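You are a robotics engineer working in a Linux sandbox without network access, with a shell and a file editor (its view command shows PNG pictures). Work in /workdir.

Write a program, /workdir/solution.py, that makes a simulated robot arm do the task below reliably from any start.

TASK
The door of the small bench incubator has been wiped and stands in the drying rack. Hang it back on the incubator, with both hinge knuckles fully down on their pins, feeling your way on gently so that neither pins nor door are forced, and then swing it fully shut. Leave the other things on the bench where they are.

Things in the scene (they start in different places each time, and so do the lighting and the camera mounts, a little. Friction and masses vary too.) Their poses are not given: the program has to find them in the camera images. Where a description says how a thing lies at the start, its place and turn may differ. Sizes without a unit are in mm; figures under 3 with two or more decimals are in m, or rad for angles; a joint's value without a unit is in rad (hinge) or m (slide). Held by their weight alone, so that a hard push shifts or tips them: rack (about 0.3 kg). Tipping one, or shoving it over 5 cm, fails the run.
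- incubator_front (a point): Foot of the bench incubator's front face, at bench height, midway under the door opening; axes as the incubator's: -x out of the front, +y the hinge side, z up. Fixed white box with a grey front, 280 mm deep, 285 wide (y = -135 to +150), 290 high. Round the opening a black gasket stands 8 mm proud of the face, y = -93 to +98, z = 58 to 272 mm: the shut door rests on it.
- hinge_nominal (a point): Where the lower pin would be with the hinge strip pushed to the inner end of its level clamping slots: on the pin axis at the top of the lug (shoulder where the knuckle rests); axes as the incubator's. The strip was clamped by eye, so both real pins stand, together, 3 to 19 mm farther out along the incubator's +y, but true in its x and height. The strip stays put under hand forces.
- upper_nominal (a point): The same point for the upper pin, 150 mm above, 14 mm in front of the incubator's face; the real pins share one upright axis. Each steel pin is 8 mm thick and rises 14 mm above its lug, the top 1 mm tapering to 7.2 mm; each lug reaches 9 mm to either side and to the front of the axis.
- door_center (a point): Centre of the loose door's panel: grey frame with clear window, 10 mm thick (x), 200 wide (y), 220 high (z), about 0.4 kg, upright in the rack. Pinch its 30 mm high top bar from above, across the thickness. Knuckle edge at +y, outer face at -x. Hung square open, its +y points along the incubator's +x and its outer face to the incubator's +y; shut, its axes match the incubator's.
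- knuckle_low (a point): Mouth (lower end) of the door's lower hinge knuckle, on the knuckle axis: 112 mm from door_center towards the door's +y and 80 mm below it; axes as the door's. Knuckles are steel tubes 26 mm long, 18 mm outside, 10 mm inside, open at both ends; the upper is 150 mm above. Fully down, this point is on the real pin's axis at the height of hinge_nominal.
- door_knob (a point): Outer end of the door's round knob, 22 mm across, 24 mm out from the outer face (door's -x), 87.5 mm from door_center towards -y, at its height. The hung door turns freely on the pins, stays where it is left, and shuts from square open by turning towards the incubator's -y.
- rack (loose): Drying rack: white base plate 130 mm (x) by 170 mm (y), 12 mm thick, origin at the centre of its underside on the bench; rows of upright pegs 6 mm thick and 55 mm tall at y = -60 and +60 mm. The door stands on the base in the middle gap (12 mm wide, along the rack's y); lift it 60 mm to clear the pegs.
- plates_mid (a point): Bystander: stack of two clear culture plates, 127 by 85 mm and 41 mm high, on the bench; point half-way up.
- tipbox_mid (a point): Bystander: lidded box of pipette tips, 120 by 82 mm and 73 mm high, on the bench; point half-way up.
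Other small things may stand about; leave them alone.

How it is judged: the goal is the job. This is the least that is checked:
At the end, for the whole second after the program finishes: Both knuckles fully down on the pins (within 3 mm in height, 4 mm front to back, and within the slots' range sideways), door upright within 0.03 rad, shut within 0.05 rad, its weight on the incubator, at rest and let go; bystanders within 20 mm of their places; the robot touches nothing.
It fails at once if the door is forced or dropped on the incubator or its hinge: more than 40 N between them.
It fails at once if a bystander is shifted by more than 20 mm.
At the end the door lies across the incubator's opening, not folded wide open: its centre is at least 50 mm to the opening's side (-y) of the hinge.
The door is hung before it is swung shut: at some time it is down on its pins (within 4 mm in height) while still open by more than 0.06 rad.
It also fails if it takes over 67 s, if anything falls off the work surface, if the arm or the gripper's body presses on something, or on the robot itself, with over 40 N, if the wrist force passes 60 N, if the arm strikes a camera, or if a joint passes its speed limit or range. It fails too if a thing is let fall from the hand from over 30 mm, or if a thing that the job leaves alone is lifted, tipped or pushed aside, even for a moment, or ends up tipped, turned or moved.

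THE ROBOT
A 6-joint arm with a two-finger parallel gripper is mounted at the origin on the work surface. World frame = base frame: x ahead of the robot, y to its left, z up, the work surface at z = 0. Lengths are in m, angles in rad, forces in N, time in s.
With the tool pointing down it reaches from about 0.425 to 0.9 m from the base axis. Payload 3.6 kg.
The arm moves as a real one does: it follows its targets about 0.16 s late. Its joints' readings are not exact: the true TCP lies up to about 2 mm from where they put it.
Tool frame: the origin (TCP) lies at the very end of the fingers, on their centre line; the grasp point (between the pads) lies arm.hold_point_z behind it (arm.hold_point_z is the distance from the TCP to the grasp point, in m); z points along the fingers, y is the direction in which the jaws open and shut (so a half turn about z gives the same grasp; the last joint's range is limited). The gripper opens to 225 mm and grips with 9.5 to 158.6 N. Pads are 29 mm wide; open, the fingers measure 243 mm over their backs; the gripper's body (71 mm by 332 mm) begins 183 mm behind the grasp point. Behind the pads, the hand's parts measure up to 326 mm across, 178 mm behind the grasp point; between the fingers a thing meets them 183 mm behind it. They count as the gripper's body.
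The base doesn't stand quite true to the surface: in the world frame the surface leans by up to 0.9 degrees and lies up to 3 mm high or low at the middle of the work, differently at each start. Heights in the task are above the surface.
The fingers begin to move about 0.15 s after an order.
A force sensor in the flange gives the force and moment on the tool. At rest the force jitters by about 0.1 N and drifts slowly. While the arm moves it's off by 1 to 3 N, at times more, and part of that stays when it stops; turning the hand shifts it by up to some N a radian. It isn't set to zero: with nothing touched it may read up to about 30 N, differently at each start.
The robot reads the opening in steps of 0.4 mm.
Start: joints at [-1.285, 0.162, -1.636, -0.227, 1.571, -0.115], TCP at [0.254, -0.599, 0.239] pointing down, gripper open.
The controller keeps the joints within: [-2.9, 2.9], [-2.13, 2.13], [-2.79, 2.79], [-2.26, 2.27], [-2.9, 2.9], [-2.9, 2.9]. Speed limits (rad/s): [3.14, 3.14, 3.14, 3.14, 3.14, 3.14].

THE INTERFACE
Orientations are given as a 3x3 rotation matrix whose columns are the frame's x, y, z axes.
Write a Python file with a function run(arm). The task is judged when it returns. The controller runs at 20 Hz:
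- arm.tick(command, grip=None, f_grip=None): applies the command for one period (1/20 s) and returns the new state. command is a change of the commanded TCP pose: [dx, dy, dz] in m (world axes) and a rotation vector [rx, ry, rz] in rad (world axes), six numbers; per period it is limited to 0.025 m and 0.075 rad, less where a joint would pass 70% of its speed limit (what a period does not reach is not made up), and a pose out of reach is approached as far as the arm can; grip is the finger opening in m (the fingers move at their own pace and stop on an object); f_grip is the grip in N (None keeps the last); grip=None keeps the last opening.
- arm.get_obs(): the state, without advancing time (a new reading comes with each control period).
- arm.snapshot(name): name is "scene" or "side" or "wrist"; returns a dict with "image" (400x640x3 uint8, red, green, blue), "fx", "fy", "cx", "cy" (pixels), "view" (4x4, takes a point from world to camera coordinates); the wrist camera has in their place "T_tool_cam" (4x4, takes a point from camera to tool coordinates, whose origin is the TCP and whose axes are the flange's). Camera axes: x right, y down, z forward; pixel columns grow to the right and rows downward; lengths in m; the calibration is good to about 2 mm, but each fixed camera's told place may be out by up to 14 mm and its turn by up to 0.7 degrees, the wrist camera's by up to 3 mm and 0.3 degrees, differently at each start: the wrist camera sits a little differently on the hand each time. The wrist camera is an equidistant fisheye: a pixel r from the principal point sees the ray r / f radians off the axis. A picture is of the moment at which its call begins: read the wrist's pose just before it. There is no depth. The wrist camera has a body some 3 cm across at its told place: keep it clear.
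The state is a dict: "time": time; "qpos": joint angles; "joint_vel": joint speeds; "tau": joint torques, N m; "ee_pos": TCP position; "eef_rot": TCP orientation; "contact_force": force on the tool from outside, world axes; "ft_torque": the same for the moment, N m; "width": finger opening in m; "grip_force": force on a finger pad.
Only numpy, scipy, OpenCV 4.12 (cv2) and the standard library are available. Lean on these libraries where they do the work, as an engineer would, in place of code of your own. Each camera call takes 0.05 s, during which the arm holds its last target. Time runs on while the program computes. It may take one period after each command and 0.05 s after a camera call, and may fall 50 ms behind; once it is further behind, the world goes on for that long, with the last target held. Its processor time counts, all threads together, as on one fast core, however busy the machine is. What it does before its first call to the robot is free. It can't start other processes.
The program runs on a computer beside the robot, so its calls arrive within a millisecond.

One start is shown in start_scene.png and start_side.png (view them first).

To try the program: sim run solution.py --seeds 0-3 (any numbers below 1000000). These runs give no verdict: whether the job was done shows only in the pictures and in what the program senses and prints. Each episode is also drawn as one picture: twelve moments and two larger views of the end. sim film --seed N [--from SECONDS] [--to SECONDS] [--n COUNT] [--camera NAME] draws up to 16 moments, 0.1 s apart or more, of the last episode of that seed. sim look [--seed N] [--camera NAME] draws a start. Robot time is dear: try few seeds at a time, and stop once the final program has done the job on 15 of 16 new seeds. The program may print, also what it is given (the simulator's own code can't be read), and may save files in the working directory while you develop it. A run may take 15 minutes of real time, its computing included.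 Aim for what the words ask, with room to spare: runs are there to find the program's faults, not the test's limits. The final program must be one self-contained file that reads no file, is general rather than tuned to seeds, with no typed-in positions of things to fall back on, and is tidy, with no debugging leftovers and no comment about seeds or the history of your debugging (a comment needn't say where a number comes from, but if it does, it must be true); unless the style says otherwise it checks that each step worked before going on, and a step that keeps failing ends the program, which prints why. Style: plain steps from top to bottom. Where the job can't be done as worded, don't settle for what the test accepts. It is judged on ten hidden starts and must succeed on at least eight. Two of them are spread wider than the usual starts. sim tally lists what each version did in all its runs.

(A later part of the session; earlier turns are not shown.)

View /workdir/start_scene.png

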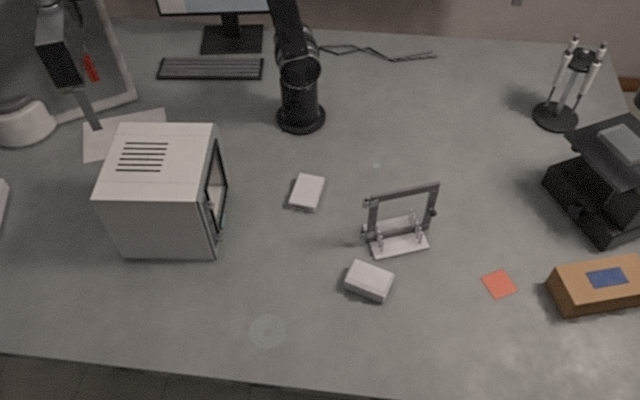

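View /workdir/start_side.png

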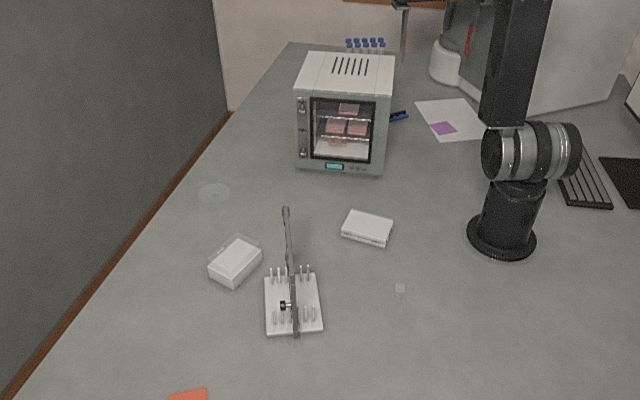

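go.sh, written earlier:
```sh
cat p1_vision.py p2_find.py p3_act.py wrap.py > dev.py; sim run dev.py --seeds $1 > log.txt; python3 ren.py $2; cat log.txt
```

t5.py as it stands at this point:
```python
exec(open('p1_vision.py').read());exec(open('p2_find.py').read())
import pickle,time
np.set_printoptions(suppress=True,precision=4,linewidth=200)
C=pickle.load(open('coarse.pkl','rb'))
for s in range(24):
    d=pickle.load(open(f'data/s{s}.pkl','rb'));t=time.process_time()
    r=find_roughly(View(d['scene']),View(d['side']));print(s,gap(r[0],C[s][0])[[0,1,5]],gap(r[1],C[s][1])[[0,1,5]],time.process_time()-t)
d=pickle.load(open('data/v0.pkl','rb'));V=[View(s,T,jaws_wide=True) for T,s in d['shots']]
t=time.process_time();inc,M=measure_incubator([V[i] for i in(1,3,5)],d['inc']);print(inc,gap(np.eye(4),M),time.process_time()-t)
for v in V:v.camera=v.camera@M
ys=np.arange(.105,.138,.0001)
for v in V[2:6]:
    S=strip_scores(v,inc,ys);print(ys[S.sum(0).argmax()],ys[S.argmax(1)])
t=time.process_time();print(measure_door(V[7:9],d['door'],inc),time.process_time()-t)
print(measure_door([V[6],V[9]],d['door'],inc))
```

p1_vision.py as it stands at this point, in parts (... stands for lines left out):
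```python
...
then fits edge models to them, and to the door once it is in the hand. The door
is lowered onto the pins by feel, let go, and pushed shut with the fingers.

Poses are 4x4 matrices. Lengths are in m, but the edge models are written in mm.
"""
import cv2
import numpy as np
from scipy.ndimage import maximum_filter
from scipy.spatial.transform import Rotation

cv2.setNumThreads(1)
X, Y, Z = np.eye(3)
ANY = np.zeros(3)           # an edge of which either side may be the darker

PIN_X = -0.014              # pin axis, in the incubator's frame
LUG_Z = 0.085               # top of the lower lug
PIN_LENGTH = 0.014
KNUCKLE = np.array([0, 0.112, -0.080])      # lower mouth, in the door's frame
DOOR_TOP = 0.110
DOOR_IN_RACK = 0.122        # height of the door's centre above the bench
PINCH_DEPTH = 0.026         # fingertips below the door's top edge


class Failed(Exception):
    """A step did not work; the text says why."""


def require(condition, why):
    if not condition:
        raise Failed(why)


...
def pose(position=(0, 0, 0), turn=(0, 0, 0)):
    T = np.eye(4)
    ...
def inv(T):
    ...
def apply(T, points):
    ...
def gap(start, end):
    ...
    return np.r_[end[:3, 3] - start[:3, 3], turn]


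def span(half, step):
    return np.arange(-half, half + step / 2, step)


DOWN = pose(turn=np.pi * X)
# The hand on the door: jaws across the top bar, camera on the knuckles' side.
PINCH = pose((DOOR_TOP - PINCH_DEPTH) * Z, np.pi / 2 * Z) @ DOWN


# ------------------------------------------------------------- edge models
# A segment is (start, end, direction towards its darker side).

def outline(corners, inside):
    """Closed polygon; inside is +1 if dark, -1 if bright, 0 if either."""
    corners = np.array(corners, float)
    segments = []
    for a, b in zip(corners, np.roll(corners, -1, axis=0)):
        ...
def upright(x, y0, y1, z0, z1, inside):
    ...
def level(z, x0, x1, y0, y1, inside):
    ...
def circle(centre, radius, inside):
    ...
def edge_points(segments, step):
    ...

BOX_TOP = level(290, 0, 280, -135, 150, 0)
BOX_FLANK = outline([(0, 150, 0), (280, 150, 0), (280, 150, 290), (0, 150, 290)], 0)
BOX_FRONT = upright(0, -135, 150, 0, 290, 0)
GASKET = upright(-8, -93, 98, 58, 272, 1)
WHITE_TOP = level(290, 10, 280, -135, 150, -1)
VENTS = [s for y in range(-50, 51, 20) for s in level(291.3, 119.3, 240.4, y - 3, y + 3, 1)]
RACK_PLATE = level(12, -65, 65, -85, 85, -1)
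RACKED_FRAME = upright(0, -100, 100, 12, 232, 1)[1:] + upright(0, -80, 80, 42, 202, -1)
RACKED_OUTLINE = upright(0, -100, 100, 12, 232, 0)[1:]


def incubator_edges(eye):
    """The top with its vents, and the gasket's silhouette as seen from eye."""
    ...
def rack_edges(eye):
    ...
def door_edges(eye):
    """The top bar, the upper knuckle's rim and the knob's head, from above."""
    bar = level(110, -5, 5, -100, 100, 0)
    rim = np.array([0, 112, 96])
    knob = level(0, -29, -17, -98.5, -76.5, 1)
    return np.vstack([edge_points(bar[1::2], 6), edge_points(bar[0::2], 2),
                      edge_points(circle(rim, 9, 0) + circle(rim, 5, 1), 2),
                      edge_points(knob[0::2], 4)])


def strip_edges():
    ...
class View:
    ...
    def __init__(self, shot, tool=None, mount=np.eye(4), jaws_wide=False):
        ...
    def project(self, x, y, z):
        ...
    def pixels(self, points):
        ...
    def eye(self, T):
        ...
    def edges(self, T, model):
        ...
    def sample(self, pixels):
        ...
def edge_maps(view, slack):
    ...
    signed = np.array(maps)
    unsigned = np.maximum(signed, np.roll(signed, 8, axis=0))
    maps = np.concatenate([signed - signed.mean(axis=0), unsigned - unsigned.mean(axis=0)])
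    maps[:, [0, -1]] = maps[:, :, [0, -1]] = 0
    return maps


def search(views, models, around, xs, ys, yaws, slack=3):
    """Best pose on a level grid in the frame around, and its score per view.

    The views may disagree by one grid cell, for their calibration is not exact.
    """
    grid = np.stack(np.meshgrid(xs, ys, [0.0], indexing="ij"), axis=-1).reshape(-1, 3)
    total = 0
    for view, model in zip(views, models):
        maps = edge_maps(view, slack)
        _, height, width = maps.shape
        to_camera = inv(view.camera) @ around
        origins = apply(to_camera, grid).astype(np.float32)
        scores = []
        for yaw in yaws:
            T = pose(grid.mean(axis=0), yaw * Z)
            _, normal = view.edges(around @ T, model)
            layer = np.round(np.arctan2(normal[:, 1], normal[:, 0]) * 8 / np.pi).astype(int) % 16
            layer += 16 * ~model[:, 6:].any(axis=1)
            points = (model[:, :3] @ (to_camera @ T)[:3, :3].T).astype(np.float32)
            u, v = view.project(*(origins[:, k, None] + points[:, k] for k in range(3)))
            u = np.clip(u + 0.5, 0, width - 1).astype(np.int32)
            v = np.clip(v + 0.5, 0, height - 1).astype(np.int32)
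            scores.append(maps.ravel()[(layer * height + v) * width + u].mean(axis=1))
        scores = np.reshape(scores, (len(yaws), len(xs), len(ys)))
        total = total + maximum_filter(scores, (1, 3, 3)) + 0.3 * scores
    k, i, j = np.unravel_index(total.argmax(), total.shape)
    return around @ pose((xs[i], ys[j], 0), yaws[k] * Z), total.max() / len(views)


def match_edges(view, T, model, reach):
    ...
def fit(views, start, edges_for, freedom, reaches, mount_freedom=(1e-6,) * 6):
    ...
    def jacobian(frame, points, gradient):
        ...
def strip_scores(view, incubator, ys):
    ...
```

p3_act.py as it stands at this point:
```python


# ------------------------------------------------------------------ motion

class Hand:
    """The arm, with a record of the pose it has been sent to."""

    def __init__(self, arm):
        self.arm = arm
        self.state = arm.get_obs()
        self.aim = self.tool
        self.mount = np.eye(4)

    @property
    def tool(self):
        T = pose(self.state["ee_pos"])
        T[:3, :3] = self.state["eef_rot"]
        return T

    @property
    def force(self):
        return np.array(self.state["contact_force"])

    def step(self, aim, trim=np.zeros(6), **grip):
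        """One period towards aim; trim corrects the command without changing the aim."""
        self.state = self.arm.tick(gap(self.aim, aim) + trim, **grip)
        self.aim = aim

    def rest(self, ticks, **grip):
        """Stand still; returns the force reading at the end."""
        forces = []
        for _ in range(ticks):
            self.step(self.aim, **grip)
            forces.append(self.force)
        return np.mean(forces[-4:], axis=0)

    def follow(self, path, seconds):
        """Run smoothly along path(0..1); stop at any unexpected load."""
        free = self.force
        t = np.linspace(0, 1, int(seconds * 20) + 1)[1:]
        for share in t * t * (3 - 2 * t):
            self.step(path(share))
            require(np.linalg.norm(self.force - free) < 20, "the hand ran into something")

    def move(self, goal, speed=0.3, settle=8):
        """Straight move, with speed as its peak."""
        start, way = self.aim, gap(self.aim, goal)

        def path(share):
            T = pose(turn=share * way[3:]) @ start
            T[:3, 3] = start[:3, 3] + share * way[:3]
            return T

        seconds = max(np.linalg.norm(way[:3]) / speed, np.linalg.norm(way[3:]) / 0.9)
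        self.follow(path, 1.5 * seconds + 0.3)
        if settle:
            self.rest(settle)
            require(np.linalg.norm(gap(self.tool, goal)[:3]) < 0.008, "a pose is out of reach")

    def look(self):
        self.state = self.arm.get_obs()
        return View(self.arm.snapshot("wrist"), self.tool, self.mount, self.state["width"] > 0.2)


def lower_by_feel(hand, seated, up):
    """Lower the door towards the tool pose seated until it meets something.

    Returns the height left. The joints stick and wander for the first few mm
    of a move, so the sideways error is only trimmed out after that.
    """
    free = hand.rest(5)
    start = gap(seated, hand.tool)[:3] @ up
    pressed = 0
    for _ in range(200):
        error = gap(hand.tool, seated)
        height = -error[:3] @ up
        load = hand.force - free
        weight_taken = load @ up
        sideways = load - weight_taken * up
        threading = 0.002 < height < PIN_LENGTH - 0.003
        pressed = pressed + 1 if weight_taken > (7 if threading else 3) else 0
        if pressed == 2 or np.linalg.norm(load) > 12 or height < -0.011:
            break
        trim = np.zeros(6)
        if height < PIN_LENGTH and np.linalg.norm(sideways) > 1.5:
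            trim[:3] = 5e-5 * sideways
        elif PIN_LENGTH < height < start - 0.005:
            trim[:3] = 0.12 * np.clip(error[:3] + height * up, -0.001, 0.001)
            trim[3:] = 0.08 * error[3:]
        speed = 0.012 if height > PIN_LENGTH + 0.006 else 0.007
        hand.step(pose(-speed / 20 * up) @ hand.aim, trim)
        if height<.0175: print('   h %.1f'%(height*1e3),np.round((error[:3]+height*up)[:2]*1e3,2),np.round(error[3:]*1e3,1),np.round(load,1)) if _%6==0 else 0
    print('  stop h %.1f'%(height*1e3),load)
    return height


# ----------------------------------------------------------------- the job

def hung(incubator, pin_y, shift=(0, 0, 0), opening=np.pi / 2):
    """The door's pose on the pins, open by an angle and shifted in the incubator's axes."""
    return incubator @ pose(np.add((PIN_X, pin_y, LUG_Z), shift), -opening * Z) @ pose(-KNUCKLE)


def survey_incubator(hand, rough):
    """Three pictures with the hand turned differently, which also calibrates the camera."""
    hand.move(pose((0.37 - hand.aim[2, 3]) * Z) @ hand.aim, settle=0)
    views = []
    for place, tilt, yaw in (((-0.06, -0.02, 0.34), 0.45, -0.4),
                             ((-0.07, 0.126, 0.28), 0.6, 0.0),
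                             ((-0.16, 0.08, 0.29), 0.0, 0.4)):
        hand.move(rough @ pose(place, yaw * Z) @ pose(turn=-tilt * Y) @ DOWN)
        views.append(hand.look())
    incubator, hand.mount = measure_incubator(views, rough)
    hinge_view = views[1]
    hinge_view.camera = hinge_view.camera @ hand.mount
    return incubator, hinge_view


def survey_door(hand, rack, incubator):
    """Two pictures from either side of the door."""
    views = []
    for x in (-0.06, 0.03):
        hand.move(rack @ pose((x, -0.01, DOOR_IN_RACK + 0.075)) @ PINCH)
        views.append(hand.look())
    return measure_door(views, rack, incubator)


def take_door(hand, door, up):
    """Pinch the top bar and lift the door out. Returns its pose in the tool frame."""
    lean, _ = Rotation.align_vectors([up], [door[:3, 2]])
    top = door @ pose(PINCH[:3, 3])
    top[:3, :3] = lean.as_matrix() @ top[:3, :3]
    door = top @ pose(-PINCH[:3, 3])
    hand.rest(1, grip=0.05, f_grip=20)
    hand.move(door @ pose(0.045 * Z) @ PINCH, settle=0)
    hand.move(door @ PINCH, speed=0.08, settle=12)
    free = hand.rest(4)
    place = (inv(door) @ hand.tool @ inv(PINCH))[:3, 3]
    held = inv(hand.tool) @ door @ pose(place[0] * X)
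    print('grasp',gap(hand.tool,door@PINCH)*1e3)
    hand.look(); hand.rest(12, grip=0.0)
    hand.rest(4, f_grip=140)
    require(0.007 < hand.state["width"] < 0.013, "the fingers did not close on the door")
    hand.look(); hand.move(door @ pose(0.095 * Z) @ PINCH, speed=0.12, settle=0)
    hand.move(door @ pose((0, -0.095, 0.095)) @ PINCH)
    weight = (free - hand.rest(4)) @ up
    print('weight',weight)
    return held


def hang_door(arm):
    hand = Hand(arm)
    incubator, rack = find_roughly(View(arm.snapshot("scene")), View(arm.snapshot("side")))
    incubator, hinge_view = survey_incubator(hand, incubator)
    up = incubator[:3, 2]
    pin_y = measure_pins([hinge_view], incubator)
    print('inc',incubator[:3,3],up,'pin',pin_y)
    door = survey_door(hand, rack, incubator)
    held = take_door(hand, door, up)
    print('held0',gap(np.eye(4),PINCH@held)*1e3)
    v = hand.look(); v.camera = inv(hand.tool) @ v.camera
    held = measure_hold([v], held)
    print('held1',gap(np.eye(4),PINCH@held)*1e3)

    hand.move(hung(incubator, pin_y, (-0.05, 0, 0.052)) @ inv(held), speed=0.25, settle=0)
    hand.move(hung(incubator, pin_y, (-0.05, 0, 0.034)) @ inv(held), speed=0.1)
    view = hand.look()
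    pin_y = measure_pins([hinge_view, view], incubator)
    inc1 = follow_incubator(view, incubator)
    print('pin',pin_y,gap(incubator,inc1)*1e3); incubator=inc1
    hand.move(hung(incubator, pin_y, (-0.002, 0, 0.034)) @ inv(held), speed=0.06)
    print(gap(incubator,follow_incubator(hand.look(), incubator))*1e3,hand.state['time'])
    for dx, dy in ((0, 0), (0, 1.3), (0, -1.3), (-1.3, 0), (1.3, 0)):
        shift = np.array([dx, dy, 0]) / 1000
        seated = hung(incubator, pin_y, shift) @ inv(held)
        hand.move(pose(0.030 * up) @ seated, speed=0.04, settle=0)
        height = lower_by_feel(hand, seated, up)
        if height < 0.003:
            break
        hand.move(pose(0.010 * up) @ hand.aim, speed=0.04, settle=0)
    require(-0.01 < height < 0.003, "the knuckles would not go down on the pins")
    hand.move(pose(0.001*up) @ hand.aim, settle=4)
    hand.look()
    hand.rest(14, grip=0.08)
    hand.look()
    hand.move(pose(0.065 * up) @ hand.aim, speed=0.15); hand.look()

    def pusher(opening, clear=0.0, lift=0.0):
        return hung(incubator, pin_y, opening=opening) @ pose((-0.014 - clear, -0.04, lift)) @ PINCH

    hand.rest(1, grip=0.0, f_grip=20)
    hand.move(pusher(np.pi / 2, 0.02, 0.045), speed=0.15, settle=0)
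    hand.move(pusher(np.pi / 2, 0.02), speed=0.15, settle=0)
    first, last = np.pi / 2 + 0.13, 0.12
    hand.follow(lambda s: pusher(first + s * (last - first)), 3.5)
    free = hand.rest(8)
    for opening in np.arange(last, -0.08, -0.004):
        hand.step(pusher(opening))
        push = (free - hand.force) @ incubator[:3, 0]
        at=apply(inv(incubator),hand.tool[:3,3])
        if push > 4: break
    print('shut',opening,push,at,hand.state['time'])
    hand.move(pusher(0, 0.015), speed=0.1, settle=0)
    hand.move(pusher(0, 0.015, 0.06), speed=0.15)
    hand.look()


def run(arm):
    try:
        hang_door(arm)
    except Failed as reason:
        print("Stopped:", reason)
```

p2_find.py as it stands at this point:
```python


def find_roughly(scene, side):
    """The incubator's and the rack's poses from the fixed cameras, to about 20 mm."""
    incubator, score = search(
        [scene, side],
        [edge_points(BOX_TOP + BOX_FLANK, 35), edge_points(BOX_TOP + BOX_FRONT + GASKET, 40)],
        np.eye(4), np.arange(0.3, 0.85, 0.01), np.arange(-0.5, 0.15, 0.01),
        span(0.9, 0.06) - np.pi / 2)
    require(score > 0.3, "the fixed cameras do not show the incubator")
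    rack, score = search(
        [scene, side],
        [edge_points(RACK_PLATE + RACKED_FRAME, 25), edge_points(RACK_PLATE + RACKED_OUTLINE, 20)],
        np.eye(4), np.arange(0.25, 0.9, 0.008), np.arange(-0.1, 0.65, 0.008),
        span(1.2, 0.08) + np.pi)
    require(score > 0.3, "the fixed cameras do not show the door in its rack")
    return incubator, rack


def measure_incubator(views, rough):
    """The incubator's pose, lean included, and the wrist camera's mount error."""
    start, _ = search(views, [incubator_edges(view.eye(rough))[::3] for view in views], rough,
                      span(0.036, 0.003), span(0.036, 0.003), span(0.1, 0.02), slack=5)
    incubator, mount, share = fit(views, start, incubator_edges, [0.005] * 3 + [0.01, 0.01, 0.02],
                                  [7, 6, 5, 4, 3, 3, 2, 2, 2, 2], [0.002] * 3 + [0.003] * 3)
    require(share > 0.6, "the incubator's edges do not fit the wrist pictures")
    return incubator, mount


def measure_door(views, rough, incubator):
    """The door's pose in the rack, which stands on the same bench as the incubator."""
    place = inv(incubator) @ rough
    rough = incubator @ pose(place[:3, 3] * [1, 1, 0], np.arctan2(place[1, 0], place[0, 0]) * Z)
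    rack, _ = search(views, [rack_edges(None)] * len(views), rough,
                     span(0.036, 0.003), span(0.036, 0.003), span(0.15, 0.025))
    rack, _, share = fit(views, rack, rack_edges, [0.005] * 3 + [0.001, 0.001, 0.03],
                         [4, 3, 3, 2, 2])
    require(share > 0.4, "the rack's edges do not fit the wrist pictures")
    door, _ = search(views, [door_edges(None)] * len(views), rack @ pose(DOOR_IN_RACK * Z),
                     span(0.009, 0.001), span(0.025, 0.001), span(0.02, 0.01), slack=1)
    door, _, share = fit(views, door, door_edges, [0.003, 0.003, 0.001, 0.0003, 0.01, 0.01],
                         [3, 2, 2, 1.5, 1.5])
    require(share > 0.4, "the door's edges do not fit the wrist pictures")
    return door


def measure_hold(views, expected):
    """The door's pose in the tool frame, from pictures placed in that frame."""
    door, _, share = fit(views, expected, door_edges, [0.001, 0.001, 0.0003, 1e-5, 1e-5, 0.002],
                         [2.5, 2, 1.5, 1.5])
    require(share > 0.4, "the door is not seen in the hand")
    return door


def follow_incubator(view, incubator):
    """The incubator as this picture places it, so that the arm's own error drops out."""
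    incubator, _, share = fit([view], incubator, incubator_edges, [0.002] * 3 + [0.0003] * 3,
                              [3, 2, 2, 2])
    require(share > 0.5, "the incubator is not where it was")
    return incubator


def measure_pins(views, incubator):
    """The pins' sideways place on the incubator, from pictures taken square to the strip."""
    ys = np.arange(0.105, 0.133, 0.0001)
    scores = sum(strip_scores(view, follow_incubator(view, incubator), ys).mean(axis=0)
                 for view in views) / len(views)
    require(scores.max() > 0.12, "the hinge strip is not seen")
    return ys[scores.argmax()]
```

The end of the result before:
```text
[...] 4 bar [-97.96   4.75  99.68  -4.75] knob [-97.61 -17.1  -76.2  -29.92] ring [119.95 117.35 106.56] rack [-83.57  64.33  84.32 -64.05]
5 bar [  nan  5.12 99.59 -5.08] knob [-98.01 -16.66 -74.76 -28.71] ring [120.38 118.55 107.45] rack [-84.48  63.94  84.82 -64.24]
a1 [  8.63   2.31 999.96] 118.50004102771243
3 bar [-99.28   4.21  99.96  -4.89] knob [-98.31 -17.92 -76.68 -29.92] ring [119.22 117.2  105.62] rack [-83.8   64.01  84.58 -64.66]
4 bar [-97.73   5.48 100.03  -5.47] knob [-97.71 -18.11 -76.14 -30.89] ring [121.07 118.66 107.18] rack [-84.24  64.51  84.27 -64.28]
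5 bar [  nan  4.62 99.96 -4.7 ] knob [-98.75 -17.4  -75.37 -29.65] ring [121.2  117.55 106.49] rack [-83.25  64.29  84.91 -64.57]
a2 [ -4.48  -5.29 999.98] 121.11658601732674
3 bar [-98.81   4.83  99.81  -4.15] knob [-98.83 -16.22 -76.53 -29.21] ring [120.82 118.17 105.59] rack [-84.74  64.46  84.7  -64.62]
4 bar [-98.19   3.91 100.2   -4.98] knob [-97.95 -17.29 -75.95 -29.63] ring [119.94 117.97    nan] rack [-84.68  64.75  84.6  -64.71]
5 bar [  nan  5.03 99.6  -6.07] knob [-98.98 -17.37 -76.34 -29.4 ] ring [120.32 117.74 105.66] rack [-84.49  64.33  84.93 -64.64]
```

```bash
cd /workdir; python3 - <<'E'
s=open('p1_vision.py').read()
s=s.replace("RACK_PLATE = level(12, -65, 65, -85, 85, -1)","RACK_PLATE = level(12, -64.3, 64.3, -84.3, 84.3, -1)")
s=s.replace("bar = level(110, -5, 5, -100, 100, 0)","bar = level(110, -4.8, 4.8, -98.8, 99.6, 0)").replace("circle(rim, 9, 0) + circle(rim, 5, 1)","circle(rim, 8.4, 0) + circle(rim, 5.6, 1)").replace("-98.5, -76.5, 1)","-98.5, -76.1, 1)")
s=s.replace("# A segment is (start, end, direction towards its darker side).","# A segment is (start, end, direction towards its darker side). Sizes that the task\n# does not give, and the narrowing of faces by bevels, were measured in pictures.")
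s=s.replace("PINCH_DEPTH = 0.026         # fingertips below the door's top edge\n","""PINCH_DEPTH = 0.026         # fingertips below the door's top edge
SEAT_TOLERANCE = 0.005      # how far the felt seat may be from the seen one, in height
PUSH_Y = -0.04              # where along the door the fingers push it shut
PUSH_X = -0.014             # half the door's thickness and half the closed fingers'
LAST_TRY_TIME = 47.0        # a later try at the pins would leave no time to shut the door
""")
open('p1_vision.py','w').write(s)

s=open('p2_find.py').read()
s+='''

def measure_opening(view, incubator, pin_y, expected):
    """The hung door's opening angle; fails unless its knuckle is seen on the pins."""
    incubator = follow_incubator(view, incubator)
    door, _, share = fit([view], hung(incubator, pin_y, opening=expected), door_edges,
                         [0.003, 0.003, 0.002, 0.002, 0.002, 0.02], [4, 3, 2, 1.5, 1.5])
    door = inv(incubator) @ door
    miss = apply(door, KNUCKLE)[:2] - (PIN_X, pin_y)
    print('   opening',share,miss*1e3,-np.arctan2(door[1, 0], door[0, 0]))#D
    require(share > 0.35 and np.linalg.norm(miss) < 0.005, "the door is not seen on its pins")
    return -np.arctan2(door[1, 0], door[0, 0])
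'''
import re
s=re.sub(r'\n    require\((share|score|scores.max\(\)) > ([\d.]+), "(.*?)"\)',lambda m:"\n    Q.append(round(float(%s),2))#D"%m[1]+m[0],s)
open('p2_find.py','w').write("Q=[]#D\n"+s)

s=open('p1_vision.py').read()
s=s.replace('''DOWN = pose(turn''','''def hung(incubator, pin_y, shift=(0, 0, 0), opening=np.pi / 2):
    """The door's pose on the pins, open by an angle and shifted in the incubator's axes."""
    hinge = pose(np.add((PIN_X, pin_y, LUG_Z), shift), -opening * Z)
    return incubator @ hinge @ pose(-KNUCKLE)


DOWN = pose(turn''')
open('p1_vision.py','w').write(s)

s=open('p3_act.py').read()
s=s[:s.index('        if settle:')]+'''        if settle:
            self.rest(settle)
            error = gap(self.tool, goal)
            require(np.linalg.norm(error[:3]) < 0.008 and np.linalg.norm(error[3:]) < 0.02,
                    "a pose is out of the arm's reach")

    def look(self, in_tool_frame=False):
        self.state = self.arm.get_obs()
        tool = np.eye(4) if in_tool_frame else self.tool
        return View(self.arm.snapshot("wrist"), tool, self.mount, self.state["width"] > 0.2)


def lower_by_feel(hand, seated, up):
    """Lower the door towards the tool pose seated until it is borne; returns the height left.

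    The joints stick and wander for the first few mm of a move, so the sideways
    error is trimmed out only after that. On the pins the hand yields sideways.
    """
    free = hand.rest(5)
    start = gap(seated, hand.tool)[:3] @ up
    pressed = 0
    for _ in range(160):
        error = gap(hand.tool, seated)
        height = -error[:3] @ up
        load = hand.force - free
        borne = load @ up
        sideways = load - borne * up
        threading = SEAT_TOLERANCE < height < PIN_LENGTH - SEAT_TOLERANCE
        pressed = pressed + 1 if borne > (6 if threading else 3) else 0
        if pressed == 2 or np.linalg.norm(load) > 9 or height < -SEAT_TOLERANCE:
            break
        trim = np.zeros(6)
        if height < PIN_LENGTH and np.linalg.norm(sideways) > 1.5:
            trim[:3] = 3e-5 * sideways
        elif PIN_LENGTH < height < start - 0.005:
            trim[:3] = 0.12 * np.clip(error[:3] + height * up, -0.001, 0.001)
            trim[3:] = 0.08 * error[3:]
        speed = 0.012 if height > PIN_LENGTH + 0.006 else 0.007
        hand.step(pose(-speed / 20 * up) @ hand.aim, trim)
        if 0.002<height<.014: SIDE.append(np.linalg.norm(sideways))#D
    print('   stop h %.1f'%(height*1e3),load,'side max %.1f'%max(SIDE+[0]),'t',hand.state['time']);SIDE.clear()#D
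    hand.step(pose(0.001 * up) @ hand.aim)      # take back what the arm still lags
    return height
SIDE=[]#D


# --------------------------------------------------------------- the steps

def survey_incubator(hand, rough):
    """Three pictures with the hand turned differently, which also calibrate the camera.

    Returns the incubator's pose and the picture that faces the hinge strip.
    """
    hand.move(pose((0.37 - hand.aim[2, 3]) * Z) @ hand.aim, settle=0)
    views = []
    for place, tilt, yaw in (((-0.06, -0.02, 0.34), 0.45, -0.4),
                             ((-0.07, 0.126, 0.28), 0.6, 0.0),
                             ((-0.16, 0.08, 0.29), 0.0, 0.4)):
        hand.move(rough @ pose(place, yaw * Z) @ pose(turn=-tilt * Y) @ DOWN)
        views.append(hand.look())
    incubator, hand.mount = measure_incubator(views, rough)
    strip_view = views[1]
    strip_view.camera = strip_view.camera @ hand.mount
    return incubator, strip_view


def survey_door(hand, rack, incubator):
    """The door's pose, from a picture to either side of it."""
    views = []
    for x in (-0.06, 0.03):
        hand.move(rack @ pose((x, -0.01, DOOR_IN_RACK + 0.075)) @ PINCH)
        views.append(hand.look())
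    return measure_door(views, rack, incubator)


def take_door(hand, door, up):
    """Pinch the top bar and lift the door out. Returns its pose in the tool frame."""
    lean, _ = Rotation.align_vectors([up], [door[:3, 2]])
    top = door @ pose(PINCH[:3, 3])
    top[:3, :3] = lean.as_matrix() @ top[:3, :3]
    door = top @ pose(-PINCH[:3, 3])            # as the pads will stand it: upright
    hand.rest(1, grip=0.05, f_grip=20)
    hand.move(door @ pose(0.045 * Z) @ PINCH, settle=0)
    hand.move(door @ PINCH, speed=0.08, settle=12)
    off_centre = apply(inv(door), hand.tool[:3, 3])[0]
    held = inv(hand.tool) @ door @ pose(off_centre * X)
    hand.rest(12, grip=0.0)
    hand.rest(4, f_grip=140)
    require(0.007 < hand.state["width"] < 0.013, "the fingers did not close on the door")
    hand.move(door @ pose(0.095 * Z) @ PINCH, speed=0.12, settle=0)
    # The grey knuckle shows best against the rack's white plate.
    hand.move(door @ pose((0, -0.09, 0.095)) @ PINCH)
    print('   held0',gap(np.eye(4),PINCH@held)*1e3)#D
    return measure_hold(hand.look(in_tool_frame=True), held)


def sight_pins(hand, held, incubator, strip_view):
    """Bring the door before the hinge and measure the incubator and pins from there."""
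    pin_y = measure_pins([strip_view], incubator)
    print('   pin0',pin_y)#D
    hand.move(hung(incubator, pin_y, (-0.05, 0, 0.052)) @ inv(held), speed=0.25, settle=0)
    hand.move(hung(incubator, pin_y, (-0.05, 0, 0.032)) @ inv(held), speed=0.1)
    view = hand.look()
    return follow_incubator(view, incubator), measure_pins([strip_view, view], incubator)


def seat_door(hand, held, incubator, pin_y):
    """Lower the knuckles onto the pins; after landing on their tips, try a little aside."""
    up = incubator[:3, 2]
    aside = [0.0015 * np.array([np.sin(a), np.cos(a), 0])
             for a in np.radians([0, 180, 300, 120, 240, 60])]
    for shift in [np.zeros(3)] + aside:
        seated = hung(incubator, pin_y, shift) @ inv(held)
        hand.move(pose(0.030 * up) @ seated, speed=0.07, settle=3)
        height = lower_by_feel(hand, seated, up)
        require(height >= -SEAT_TOLERANCE, "the knuckles did not come to rest on the lugs")
        if height < SEAT_TOLERANCE:
            return
        hand.move(pose((0.024 - min(height, 0.02)) * up) @ hand.aim, speed=0.07, settle=0)
        if hand.state["time"] > LAST_TRY_TIME:
            break
    raise Failed("the knuckles would not go down on the pins")


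def let_go(hand, incubator, pin_y):
    """Open the jaws, check that the door hangs, and rise clear. Returns its opening angle."""
    hand.rest(4)
    hand.rest(10, grip=0.045)
    require(hand.state["width"] > 0.03, "the fingers did not open")
    opening = measure_opening(hand.look(), incubator, pin_y, np.pi / 2)
    hand.move(pose(0.05 * incubator[:3, 2]) @ hand.aim, speed=0.15, settle=0)
    return opening


def shut_door(hand, incubator, pin_y, opening):
    """Push the outer face round with closed fingers until the gasket is felt."""
    def pusher(angle, clear=0.0, lift=0.0):
        return (hung(incubator, pin_y, opening=angle)
                @ pose((PUSH_X - clear, PUSH_Y, lift)) @ PINCH)

    hand.rest(1, grip=0.0, f_grip=20)
    for _ in range(2):
        first, last = opening + 0.15, 0.06
        hand.move(pusher(first, lift=0.05), speed=0.15, settle=0)
        hand.move(pusher(first), speed=0.15, settle=0)
        hand.follow(lambda share: pusher(first + share * (last - first)), 0.8 + 1.8 * first)
        free = hand.rest(8)
        for angle in np.arange(last, -0.06, -0.0018):
            hand.step(pusher(angle))
            if (free - hand.force) @ incubator[:3, 0] > 3:
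                break
        print('   shut',angle,hand.force-free)#D
        hand.step(pusher(angle, clear=0.0015))
        hand.move(pusher(angle, clear=0.015), speed=0.1, settle=0)
        hand.move(pusher(angle, clear=0.015, lift=0.06), speed=0.15)
        opening = measure_opening(hand.look(), incubator, pin_y, max(angle, 0))
        if opening < 0.025:
            return
    raise Failed("the door would not shut")


def run(arm):
    hand = Hand(arm)
    try:
        incubator, rack = find_roughly(View(arm.snapshot("scene")), View(arm.snapshot("side")))
        incubator, strip_view = survey_incubator(hand, incubator)
        door = survey_door(hand, rack, incubator)
        print('   inc',incubator[:3,3],incubator[:3,2],'door dz',(inv(incubator)@door)[2,3]-.122,'q6',hand.state['qpos'][5])#D
        held = take_door(hand, door, incubator[:3, 2])
        print('   held1',gap(np.eye(4),PINCH@held)*1e3)#D
        incubator, pin_y = sight_pins(hand, held, incubator, strip_view)
        print('   pin1',pin_y)#D
        seat_door(hand, held, incubator, pin_y)
        opening = let_go(hand, incubator, pin_y)
        shut_door(hand, incubator, pin_y, opening)
        print("The door is hung and shut.")
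    except Failed as reason:
        print("Stopped:", reason)
    print(Q)#D
'''
open('p3_act.py','w').write(s)
s=open('p2_find.py').read()
s=s.replace('def measure_hold(views, expected):\n    """The door\'s pose in the tool frame, from pictures placed in that frame."""\n    door, _, share = fit(views,','def measure_hold(view, expected):\n    """The door\'s pose in the tool frame, from a picture placed in that frame."""\n    door, _, share = fit([view],')
open('p2_find.py','w').write(s)
E
sh go.sh 5-8 d
```

```text
seed 5: ran (38.96 s, 1.21 s of it while the program computed)
  peaks (forces smoothed over 0.04 s; joint_speed as a share of its limit): {'wrist_N': 8.2, 'joint_speed': 0.36}
  printed:
       inc [ 0.5406 -0.133  -0.0059] [-0.0019 -0.0096  1.    ] door dz 0.0011455652618156675 q6 1.9218466702668158
       held0 [-0.0013 -0.5503 -0.5654 -0.9103  0.0179  0.4225]
       held1 [ 0.9037 -0.4835 -0.5126 -0.9103  0.0175 -0.3864]
       pin0 0.11160000000000019
       pin1 0.11050000000000015
       stop h -0.1 [-0.7422  0.5424  6.1497] side max 1.2 t 26.5083
       opening 0.7402597402597403 [-1.2206  0.0183] 1.5812391399323764
       shut -0.0030000000000001137 [ 0.2887  3.9291 -0.2916]
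       opening 0.7835051546391752 [ 0.2265 -0.7322] 0.005836188968377616
    The door is hung and shut.
    [0.57, 0.58, 0.97, 0.92, 0.78, 0.76, 0.97, 0.48, 0.92, 0.97, 0.92, 0.39, 0.68, 0.8]
    KEY 77165708
seed 6: ran (39.27 s, 1.12 s of it while the program computed)
  peaks (forces smoothed over 0.04 s; joint_speed as a share of its limit): {'wrist_N': 10.37, 'joint_speed': 0.36}
  printed:
       inc [ 0.5274 -0.1787  0.001 ] [ 0.0081 -0.      1.    ] door dz 0.0005261726968252972 q6 1.9082074299153204
       held0 [-0.0037 -0.2926 -0.573  -0.8313  0.0439  0.009 ]
       held1 [ 0.0418 -0.0373 -0.5381 -0.8313  0.0433 -1.465 ]
       pin0 0.12500000000000056
       pin1 0.12510000000000057
       stop h -0.5 [ 0.4649 -0.1176  5.746 ] side max 1.5 t 26.7167
       opening 0.8311688311688312 [-1.4148  0.343 ] 1.5756312761783502
       shut -0.006600000000000106 [-1.962   5.6543  1.3044]
       opening 0.8526315789473684 [ 0.2958 -0.6026] 0.00365746189002831
    The door is hung and shut.
    [0.57, 0.55, 0.97, 0.88, 0.9, 0.73, 0.96, 0.55, 0.95, 0.96, 0.95, 0.51, 0.89, 0.74]
    KEY 73690379
seed 7: ran (40.33 s, 1.07 s of it while the program computed)
  peaks (forces smoothed over 0.04 s; joint_speed as a share of its limit): {'wrist_N': 6.02, 'joint_speed': 0.36}
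  printed:
       inc [ 0.5365 -0.1232 -0.0033] [-0.0058 -0.0098  0.9999] door dz 0.0010101140934008906 q6 1.6766686408083233
       held0 [ 0.0001 -0.4848 -0.5714 -0.8972 -0.0008  0.0956]
       held1 [-0.2378 -0.5274 -0.5586 -0.8972 -0.0001  1.6779]
       pin0 0.11460000000000027
       pin1 0.11530000000000029
       stop h 0.7 [-0.167  -0.4548  4.7716] side max 1.1 t 27.825
       opening 0.6363636363636364 [-0.2596 -0.1186] 1.5706148262013353
       shut -0.0030000000000001137 [ 0.117   3.7151 -0.201 ]
       opening 0.8526315789473684 [-0.0346 -0.9306] 0.001007373243348715
    The door is hung and shut.
    [0.57, 0.44, 0.95, 0.91, 0.85, 0.79, 0.94, 0.52, 0.85, 0.94, 0.85, 0.48, 0.87, 0.8]
    KEY 78719808
seed 8: ran (39.57 s, 1.07 s of it while the program computed)
  peaks (forces smoothed over 0.04 s; joint_speed as a share of its limit): {'wrist_N': 8.35, 'joint_speed': 0.36}
  printed:
       inc [ 0.5004 -0.1146 -0.0006] [0.006  0.0032 1.    ] door dz 0.0016589311771288279 q6 2.2207388842859515
       held0 [-0.0086 -0.2874 -0.573  -0.8659  0.1016 -0.0128]
       held1 [ 0.4719 -0.5358 -0.5335 -0.8659  0.1017  0.2459]
       pin0 0.12360000000000053
       pin1 0.12360000000000053
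       stop h 0.9 [-0.4628  0.7183  6.0829] side max 1.4 t 26.8667
       opening 0.8571428571428571 [-0.9942 -0.0871] 1.5683179350260394
       shut -0.010200000000000126 [0.0291 3.4141 0.609 ]
       opening 0.8421052631578947 [ 0.6189 -0.7792] 0.0008756103011384547
    The door is hung and shut.
    [0.49, 0.38, 0.93, 0.9, 0.77, 0.81, 0.93, 0.48, 0.87, 0.93, 0.87, 0.51, 0.84, 0.79]
    KEY 79236738
seed 5 drawn, picture: /workdir/pics/film_36_5.png
seed 6 drawn, picture: /workdir/pics/film_36_6.png
seed 7 drawn, picture: /workdir/pics/film_36_7.png
seed 8 drawn, picture: /workdir/pics/film_36_8.png
4 run
```

View /workdir/pics/film_36_5.png

```bash
cd /workdir; cat > t13.py <<'E'
exec(open('ana.py').read())
ys=np.arange(.105,.133,.0001);rows=[]
for n in sys.argv[1:]:
    d,V,inc,rack=load(n);r=[]
    for k in (1,6):
        T=follow_incubator(V[k],inc);S=strip_scores(V[k],T,ys);s=S.mean(0);y=ys[s.argmax()];w=abs(ys-y)<.002
        print(n,k,'%.1f %.2f 2nd %.2f'%(y*1e3,s.max(),s[abs(ys-y)>.0025].max()),(ys[w][S[:,w].argmax(1)]-y)*1e3,S[:,w].max(1))
        r.append(rect(V[k],T,(-32,y*1e3-20,235),Y,X,320,.125));cv2.rectangle(r[-1],(160-72,319-72),(160+72,319-232),(0,255,0))
    D=measure_door(V[3:5],rack,inc)
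    v=V[5];H=measure_hold(v,v.tool@inv(PINCH)@pose((0,-.0004,-.0005),(-.0009,0,0)))
    print('   ',gap(np.eye(4),PINCH@inv(v.tool)@H)*1e3)
    for k in (5,6,7):
        r.append(rect(V[k],V[k].tool@inv(v.tool)@H,(-20,85,96),X,Y,320,.125))
        cv2.circle(r[-1],(160,319-216),72,(0,255,0));cv2.circle(r[-1],(160,319-216),40,(0,255,0))
    rows.append(np.hstack(r))
cv2.imwrite('m1.png',np.vstack(rows))
E
python3 t13.py d5 d6 d7 d8
```

View /workdir/m1.png

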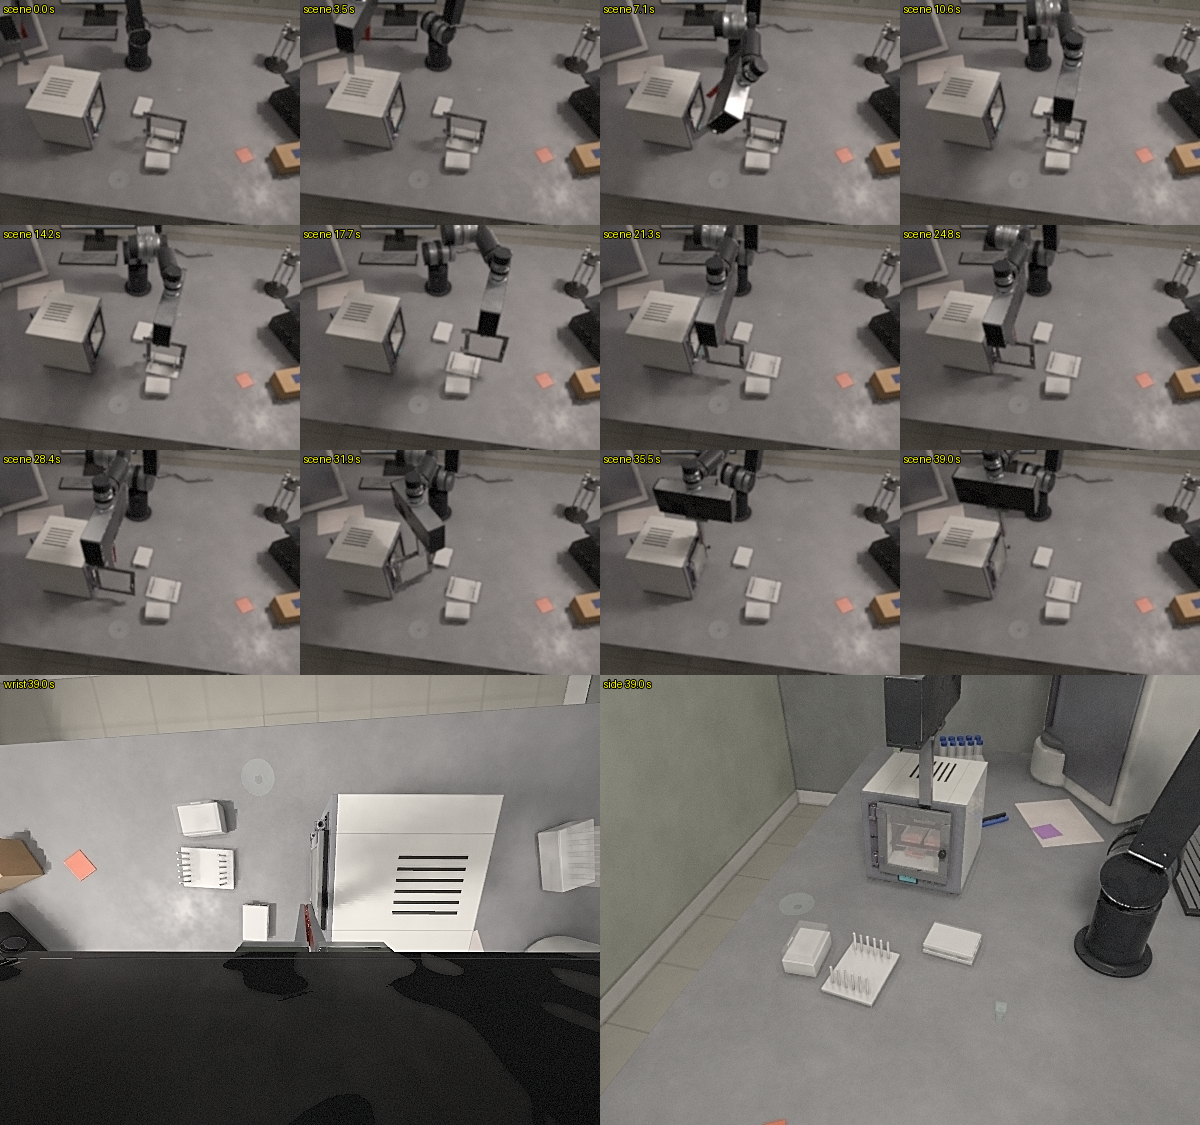

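```text
d5 1 111.6 0.48 2nd 0.20 [-0.7  0.2  0.   0.3 -0.7 -1.2 -1.3] [0.58 0.56 0.64 0.38 0.6  0.75 0.27]
d5 6 110.6 0.39 2nd 0.18 [ 1.8 -0.4 -0.1  0.4 -0.5 -1.  -0.2] [0.41 0.52 0.63 0.51 0.44 0.39 0.58]
    [ 0.89 -0.45 -0.45 -0.9  -0.   -0.84]
d6 1 125.0 0.55 2nd 0.33 [ 0.2 -0.5  0.4  0.   0.4  0.6  0.9] [0.49 0.52 0.51 0.65 0.71 0.77 0.52]
d6 6 125.2 0.47 2nd 0.25 [ 0.1  0.   0.   0.  -0.5  0.3  0.6] [0.25 0.5  0.39 0.68 0.49 0.74 0.42]
    [ 0.04 -0.07 -0.47 -0.9  -0.   -1.35]
d7 1 114.6 0.52 2nd 0.26 [-0.2  1.2 -0.3  0.1 -0.1 -0.1  0. ] [0.41 0.61 0.48 0.65 0.66 0.67 0.43]
d7 6 115.4 0.49 2nd 0.26 [ 0.4  0.7  0.3  0.2 -0.3 -0.5  0.9] [0.52 0.72 0.5  0.68 0.41 0.63 0.27]
    [-0.25 -0.52 -0.49 -0.9   0.    1.6 ]
d8 1 123.6 0.48 2nd 0.31 [ 0.3 -1.9 -0.5  0.1  0.1  0.4  0.1] [0.67 0.   0.42 0.65 0.59 0.71 0.39]
d8 6 123.6 0.55 2nd 0.21 [-0.2 -0.5  0.   0.1 -1.2  0.4  0.2] [0.63 0.63 0.47 0.77 0.46 0.67 0.32]
    [ 0.49 -0.58 -0.46 -0.9   0.    0.27]
```

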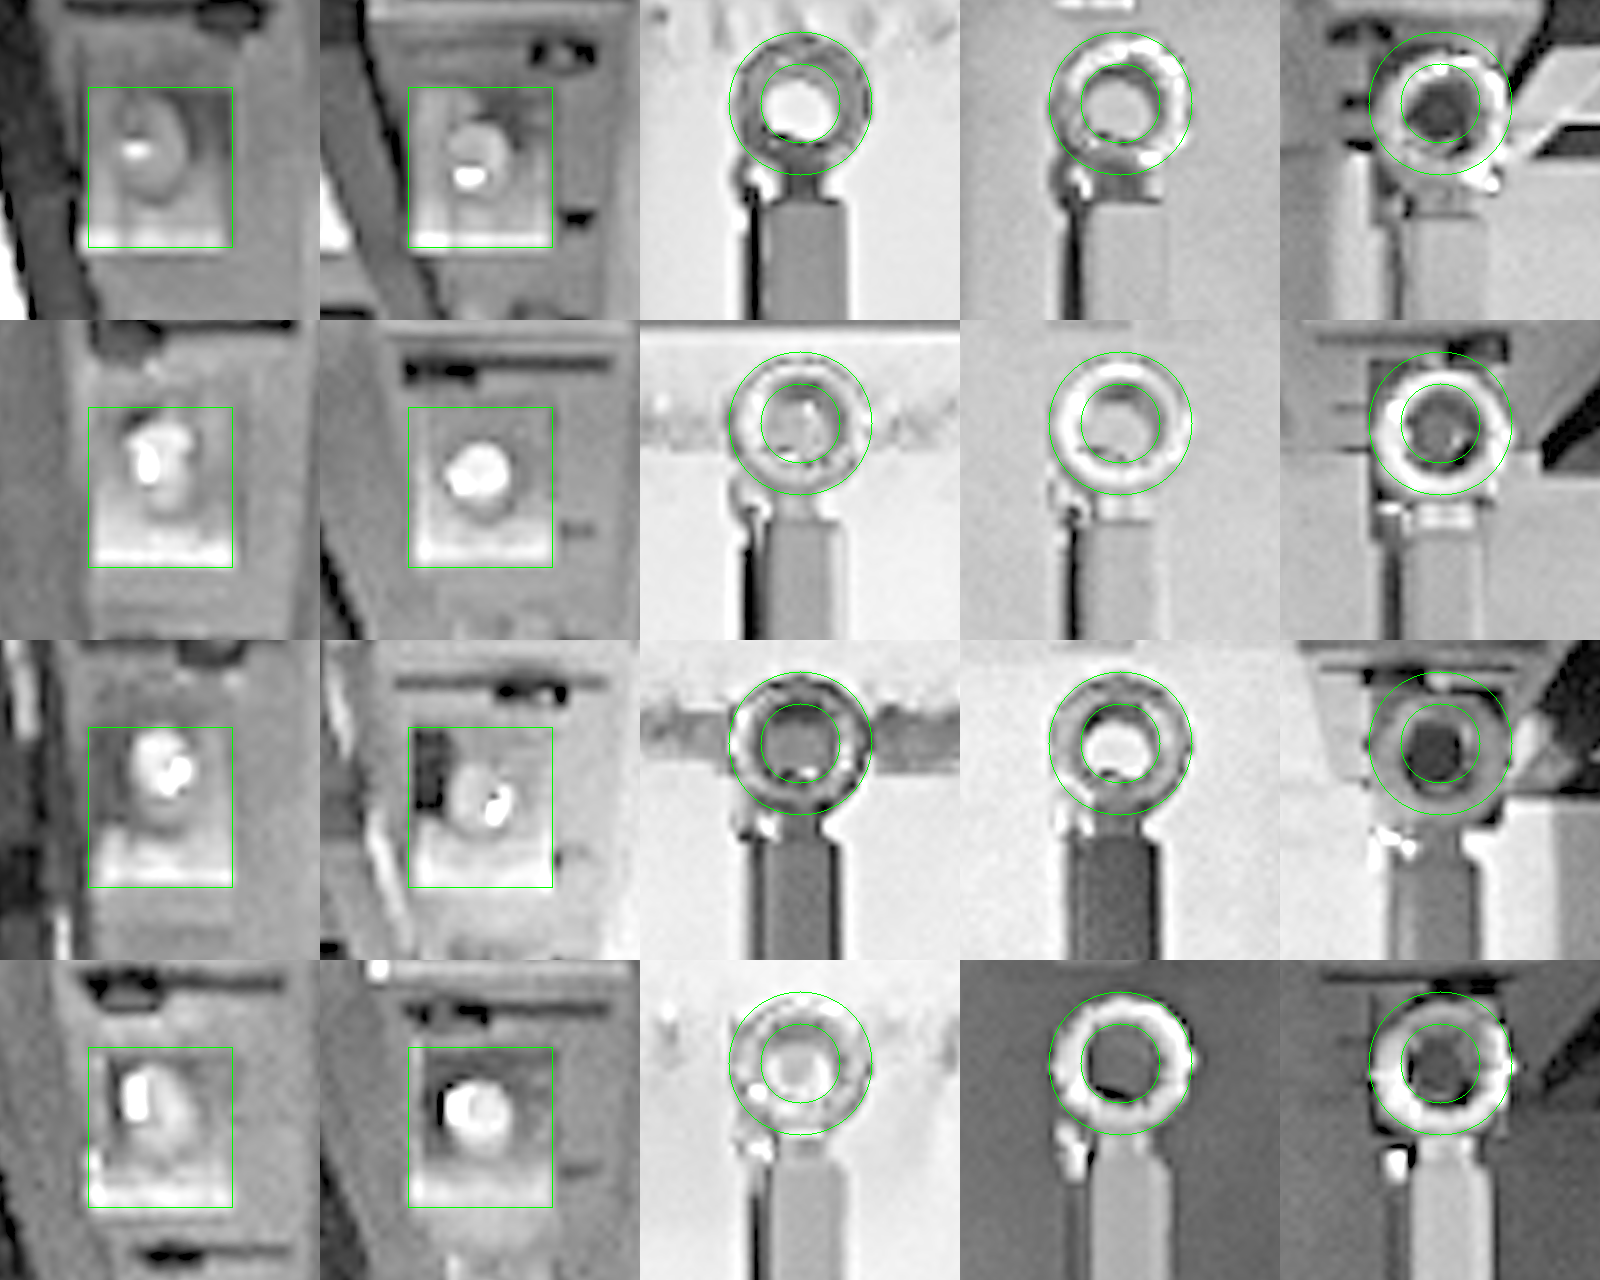

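```bash
cd /workdir; cat > t14.py <<'E'
src=open('p1_vision.py').read()
import pickle,numpy as np
from scipy.ndimage import gaussian_filter
C=pickle.load(open('coarse.pkl','rb'))
for expr in ("maximum_filter(scores, (1, 3, 3)) + 0.3 * scores","maximum_filter(scores, (1, 5, 5)) + 0.3 * maximum_filter(scores, (1, 3, 3))","gaussian_filter(maximum_filter(scores, (1, 5, 5)), (0, 1, 1))"):
    R=[]
    s=src.replace("maximum_filter(scores, (1, 3, 3)) + 0.3 * scores",expr).replace("    return around @ pose((xs[i]","    t2=total.copy();t2[:,max(0,i-6):i+7,max(0,j-6):j+7]=0;R.append((total.max()/2,t2.max()/total.max()))\n    return around @ pose((xs[i]")
    exec(s);exec(open('p2_find.py').read().replace('> 0.3,','> 0.1,'));E=[]
    for k in range(24):
        d=pickle.load(open(f'data/s{k}.pkl','rb'));r=find_roughly(View(d['scene']),View(d['side']));E.append([abs(gap(r[i],C[k][i])[:2]).max() for i in (0,1)])
    R=np.array(R);print(expr,np.max(E,0))
    for i in (0,1): print(np.sort(R[i::2,0])[:4].round(2),np.sort(R[i::2,1])[-4:].round(2))
E
python3 t14.py
```

```text
maximum_filter(scores, (1, 3, 3)) + 0.3 * scores [0.01  0.008]
[0.47 0.49 0.5  0.5 ] [0.51 0.54 0.54 0.65]
[0.38 0.4  0.43 0.44] [0.58 0.59 0.69 0.7 ]
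maximum_filter(scores, (1, 5, 5)) + 0.3 * maximum_filter(scores, (1, 3, 3)) [0.02 0.01]
[0.52 0.53 0.53 0.54] [0.51 0.52 0.54 0.61]
[0.43 0.48 0.51 0.53] [0.57 0.58 0.59 0.6 ]
gaussian_filter(maximum_filter(scores, (1, 5, 5)), (0, 1, 1)) [0.01  0.008]
[0.39 0.4  0.4  0.41] [0.53 0.54 0.54 0.64]
[0.33 0.36 0.38 0.39] [0.55 0.58 0.6  0.62]
```

```bash
cd /workdir; cat > t15.py <<'E'
exec(open('ana.py').read())
for n in 'a1 a2 b3 c4 d5 d6 d7 d8'.split():
    d,V,inc,rack=load(n);D=measure_door(V[3:5],rack,inc)
    S=d['shots'];ri,_=find_roughly(View(S[0][2]),View(S[1][2]))
    V0=[View(s,tp(o),jaws_wide=True) for _,o,s in S[2:5]]
    e=[]
    for sh,yaw in (((.02,-.02,0),.05),((-.02,.02,0),-.05),((.02,.02,0),0)):
        try:
            P=pose(sh,yaw*Z);e.append((abs(gap(inc,measure_incubator(V0,ri@P)[0])).max(),abs(gap(D,measure_door(V[3:5],rack@P,inc))[:3]).max()))
        except Failed as f: e.append((1,1))
    print(n,inc[:3,3]*1e3,D[:3,3]*1e3,gap(ri,inc)[[0,1,5]]*1e3,gap(rack,D)[[0,1,5]]*1e3,np.ravel(e)*1e3)
E
python3 t15.py; python3 - <<'E'
s=open('p1_vision.py').read()
s=s.replace("import maximum_filter","import gaussian_filter, maximum_filter").replace("yaws, slack=3):","yaws, slack=3, cells=1):")
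s=s.replace("maximum_filter(scores, (1, 3, 3)) + 0.3 * scores","gaussian_filter(maximum_filter(scores, (1, cells, cells)), (0, 1, 1))")
s=s.replace("    The views may disagree by one grid cell, for their calibration is not exact.","    Edges are widened to slack pixels; the views need only agree to within a\n    patch of the grid that is cells wide.")
open('p1_vision.py','w').write(s)
s=open('p2_find.py').read()
s=s.replace("- np.pi / 2)\n","- np.pi / 2, cells=5)\n").replace("0.08) + np.pi)","0.08) + np.pi, cells=5)").replace("score > 0.3,","score > 0.2,")
s=s.replace("span(0.036, 0.003), span(0.036, 0.003), span(0.1, 0.02)","span(0.048, 0.003), span(0.048, 0.003), span(0.12, 0.02)").replace("span(0.036, 0.003), span(0.036, 0.003), span(0.15, 0.025)","span(0.048, 0.003), span(0.048, 0.003), span(0.175, 0.025)")
open('p2_find.py','w').write(s)
E
python3 t15.py
```

```text
a1 [ 503.32 -118.73   -0.42] [447.86 248.67 121.4 ] [-6.68 -8.73 13.29] [-2.14 -3.33 12.86] [0.11 0.   0.09 0.   0.04 0.  ]
a2 [ 526.51 -184.65   -5.55] [487.2  375.32 121.63] [-13.49 -24.65  -6.64] [-10.8  -12.68  18.6 ] [0.11 0.01 0.55 0.   0.14 0.08]
b3 [ 499.81 -189.15   -5.36] [568.36 180.91 118.97] [-0.19  0.85 21.41] [-9.64  0.91  4.52] [0.17 0.01 0.07 0.01 0.14 0.01]
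c4 [ 555.15 -162.59    2.01] [493.01 330.42 121.86] [ 5.15 -2.59 -7.85] [11.01 -1.58 22.52] [0.1  0.04 0.14 0.04 0.12 0.  ]
d5 [ 540.61 -132.99   -5.86] [586.77 226.72 120.83] [ 0.61 -2.99 -9.49] [  0.77   6.72 -43.74] [0.15 0.04 0.2  0.   0.13 0.02]
d6 [ 527.37 -178.67    0.96] [616.7  213.65 122.77] [ -2.63   1.33 -39.76] [ -1.3   -6.35 -53.68] [0.15 0.   0.03 0.01 0.12 0.01]
d7 [ 536.47 -123.19   -3.3 ] [538.63 353.38 124.4 ] [  6.47 -13.19 -21.78] [  8.63 -10.62  34.53] [0.11 0.   0.1  0.   0.12 0.  ]
d8 [ 500.37 -114.62   -0.63] [472.74 315.02 121.84] [-9.63 15.38 21.76] [ -1.26   7.02 -48.33] [0.2  0.01 0.16 0.01 0.12 0.01]
a1 [ 503.32 -118.73   -0.42] [447.7  248.68 121.33] [-6.68 -8.73 13.29] [-2.3  -3.32 12.82] [0.11 0.   0.09 0.01 0.04 0.  ]
a2 [ 526.51 -184.65   -5.55] [487.12 375.38 121.61] [-13.49 -24.65  -6.64] [-10.88 -20.62  18.61] [0.11 0.01 0.11 0.01 0.14 0.  ]
b3 [ 499.81 -189.15   -5.36] [568.36 180.91 118.97] [-0.19  0.85 21.41] [-9.64  0.91  4.52] [0.17 0.01 0.07 0.01 0.14 0.01]
c4 [ 555.15 -162.59    2.01] [493.01 330.42 121.86] [ 5.15 -2.59 -7.85] [11.01 -1.58 22.52] [0.18 0.   0.14 0.04 0.12 0.  ]
d5 [ 540.69 -133.     -5.81] [586.27 226.75 120.78] [ 0.69 -3.   -9.6 ] [  0.27   6.75 -39.78] [0.11 0.56 0.07 0.49 0.14 0.49]
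d6 [ 527.37 -178.67    0.96] [616.71 213.65 122.77] [ -2.63   1.33 -39.76] [ -9.29  -6.35 -53.65] [0.15 0.01 0.03 0.01 0.12 0.01]
d7 [ 536.47 -123.19   -3.3 ] [538.63 353.38 124.39] [  6.47 -13.19 -21.78] [  8.63 -18.62  34.51] [0.11 0.   0.11 0.01 0.12 0.01]
d8 [ 500.37 -114.62   -0.63] [472.72 315.02 121.84] [-9.63 15.38 21.76] [ -9.28   7.02 -48.28] [0.11 0.02 0.08 0.03 0.03 0.02]
```

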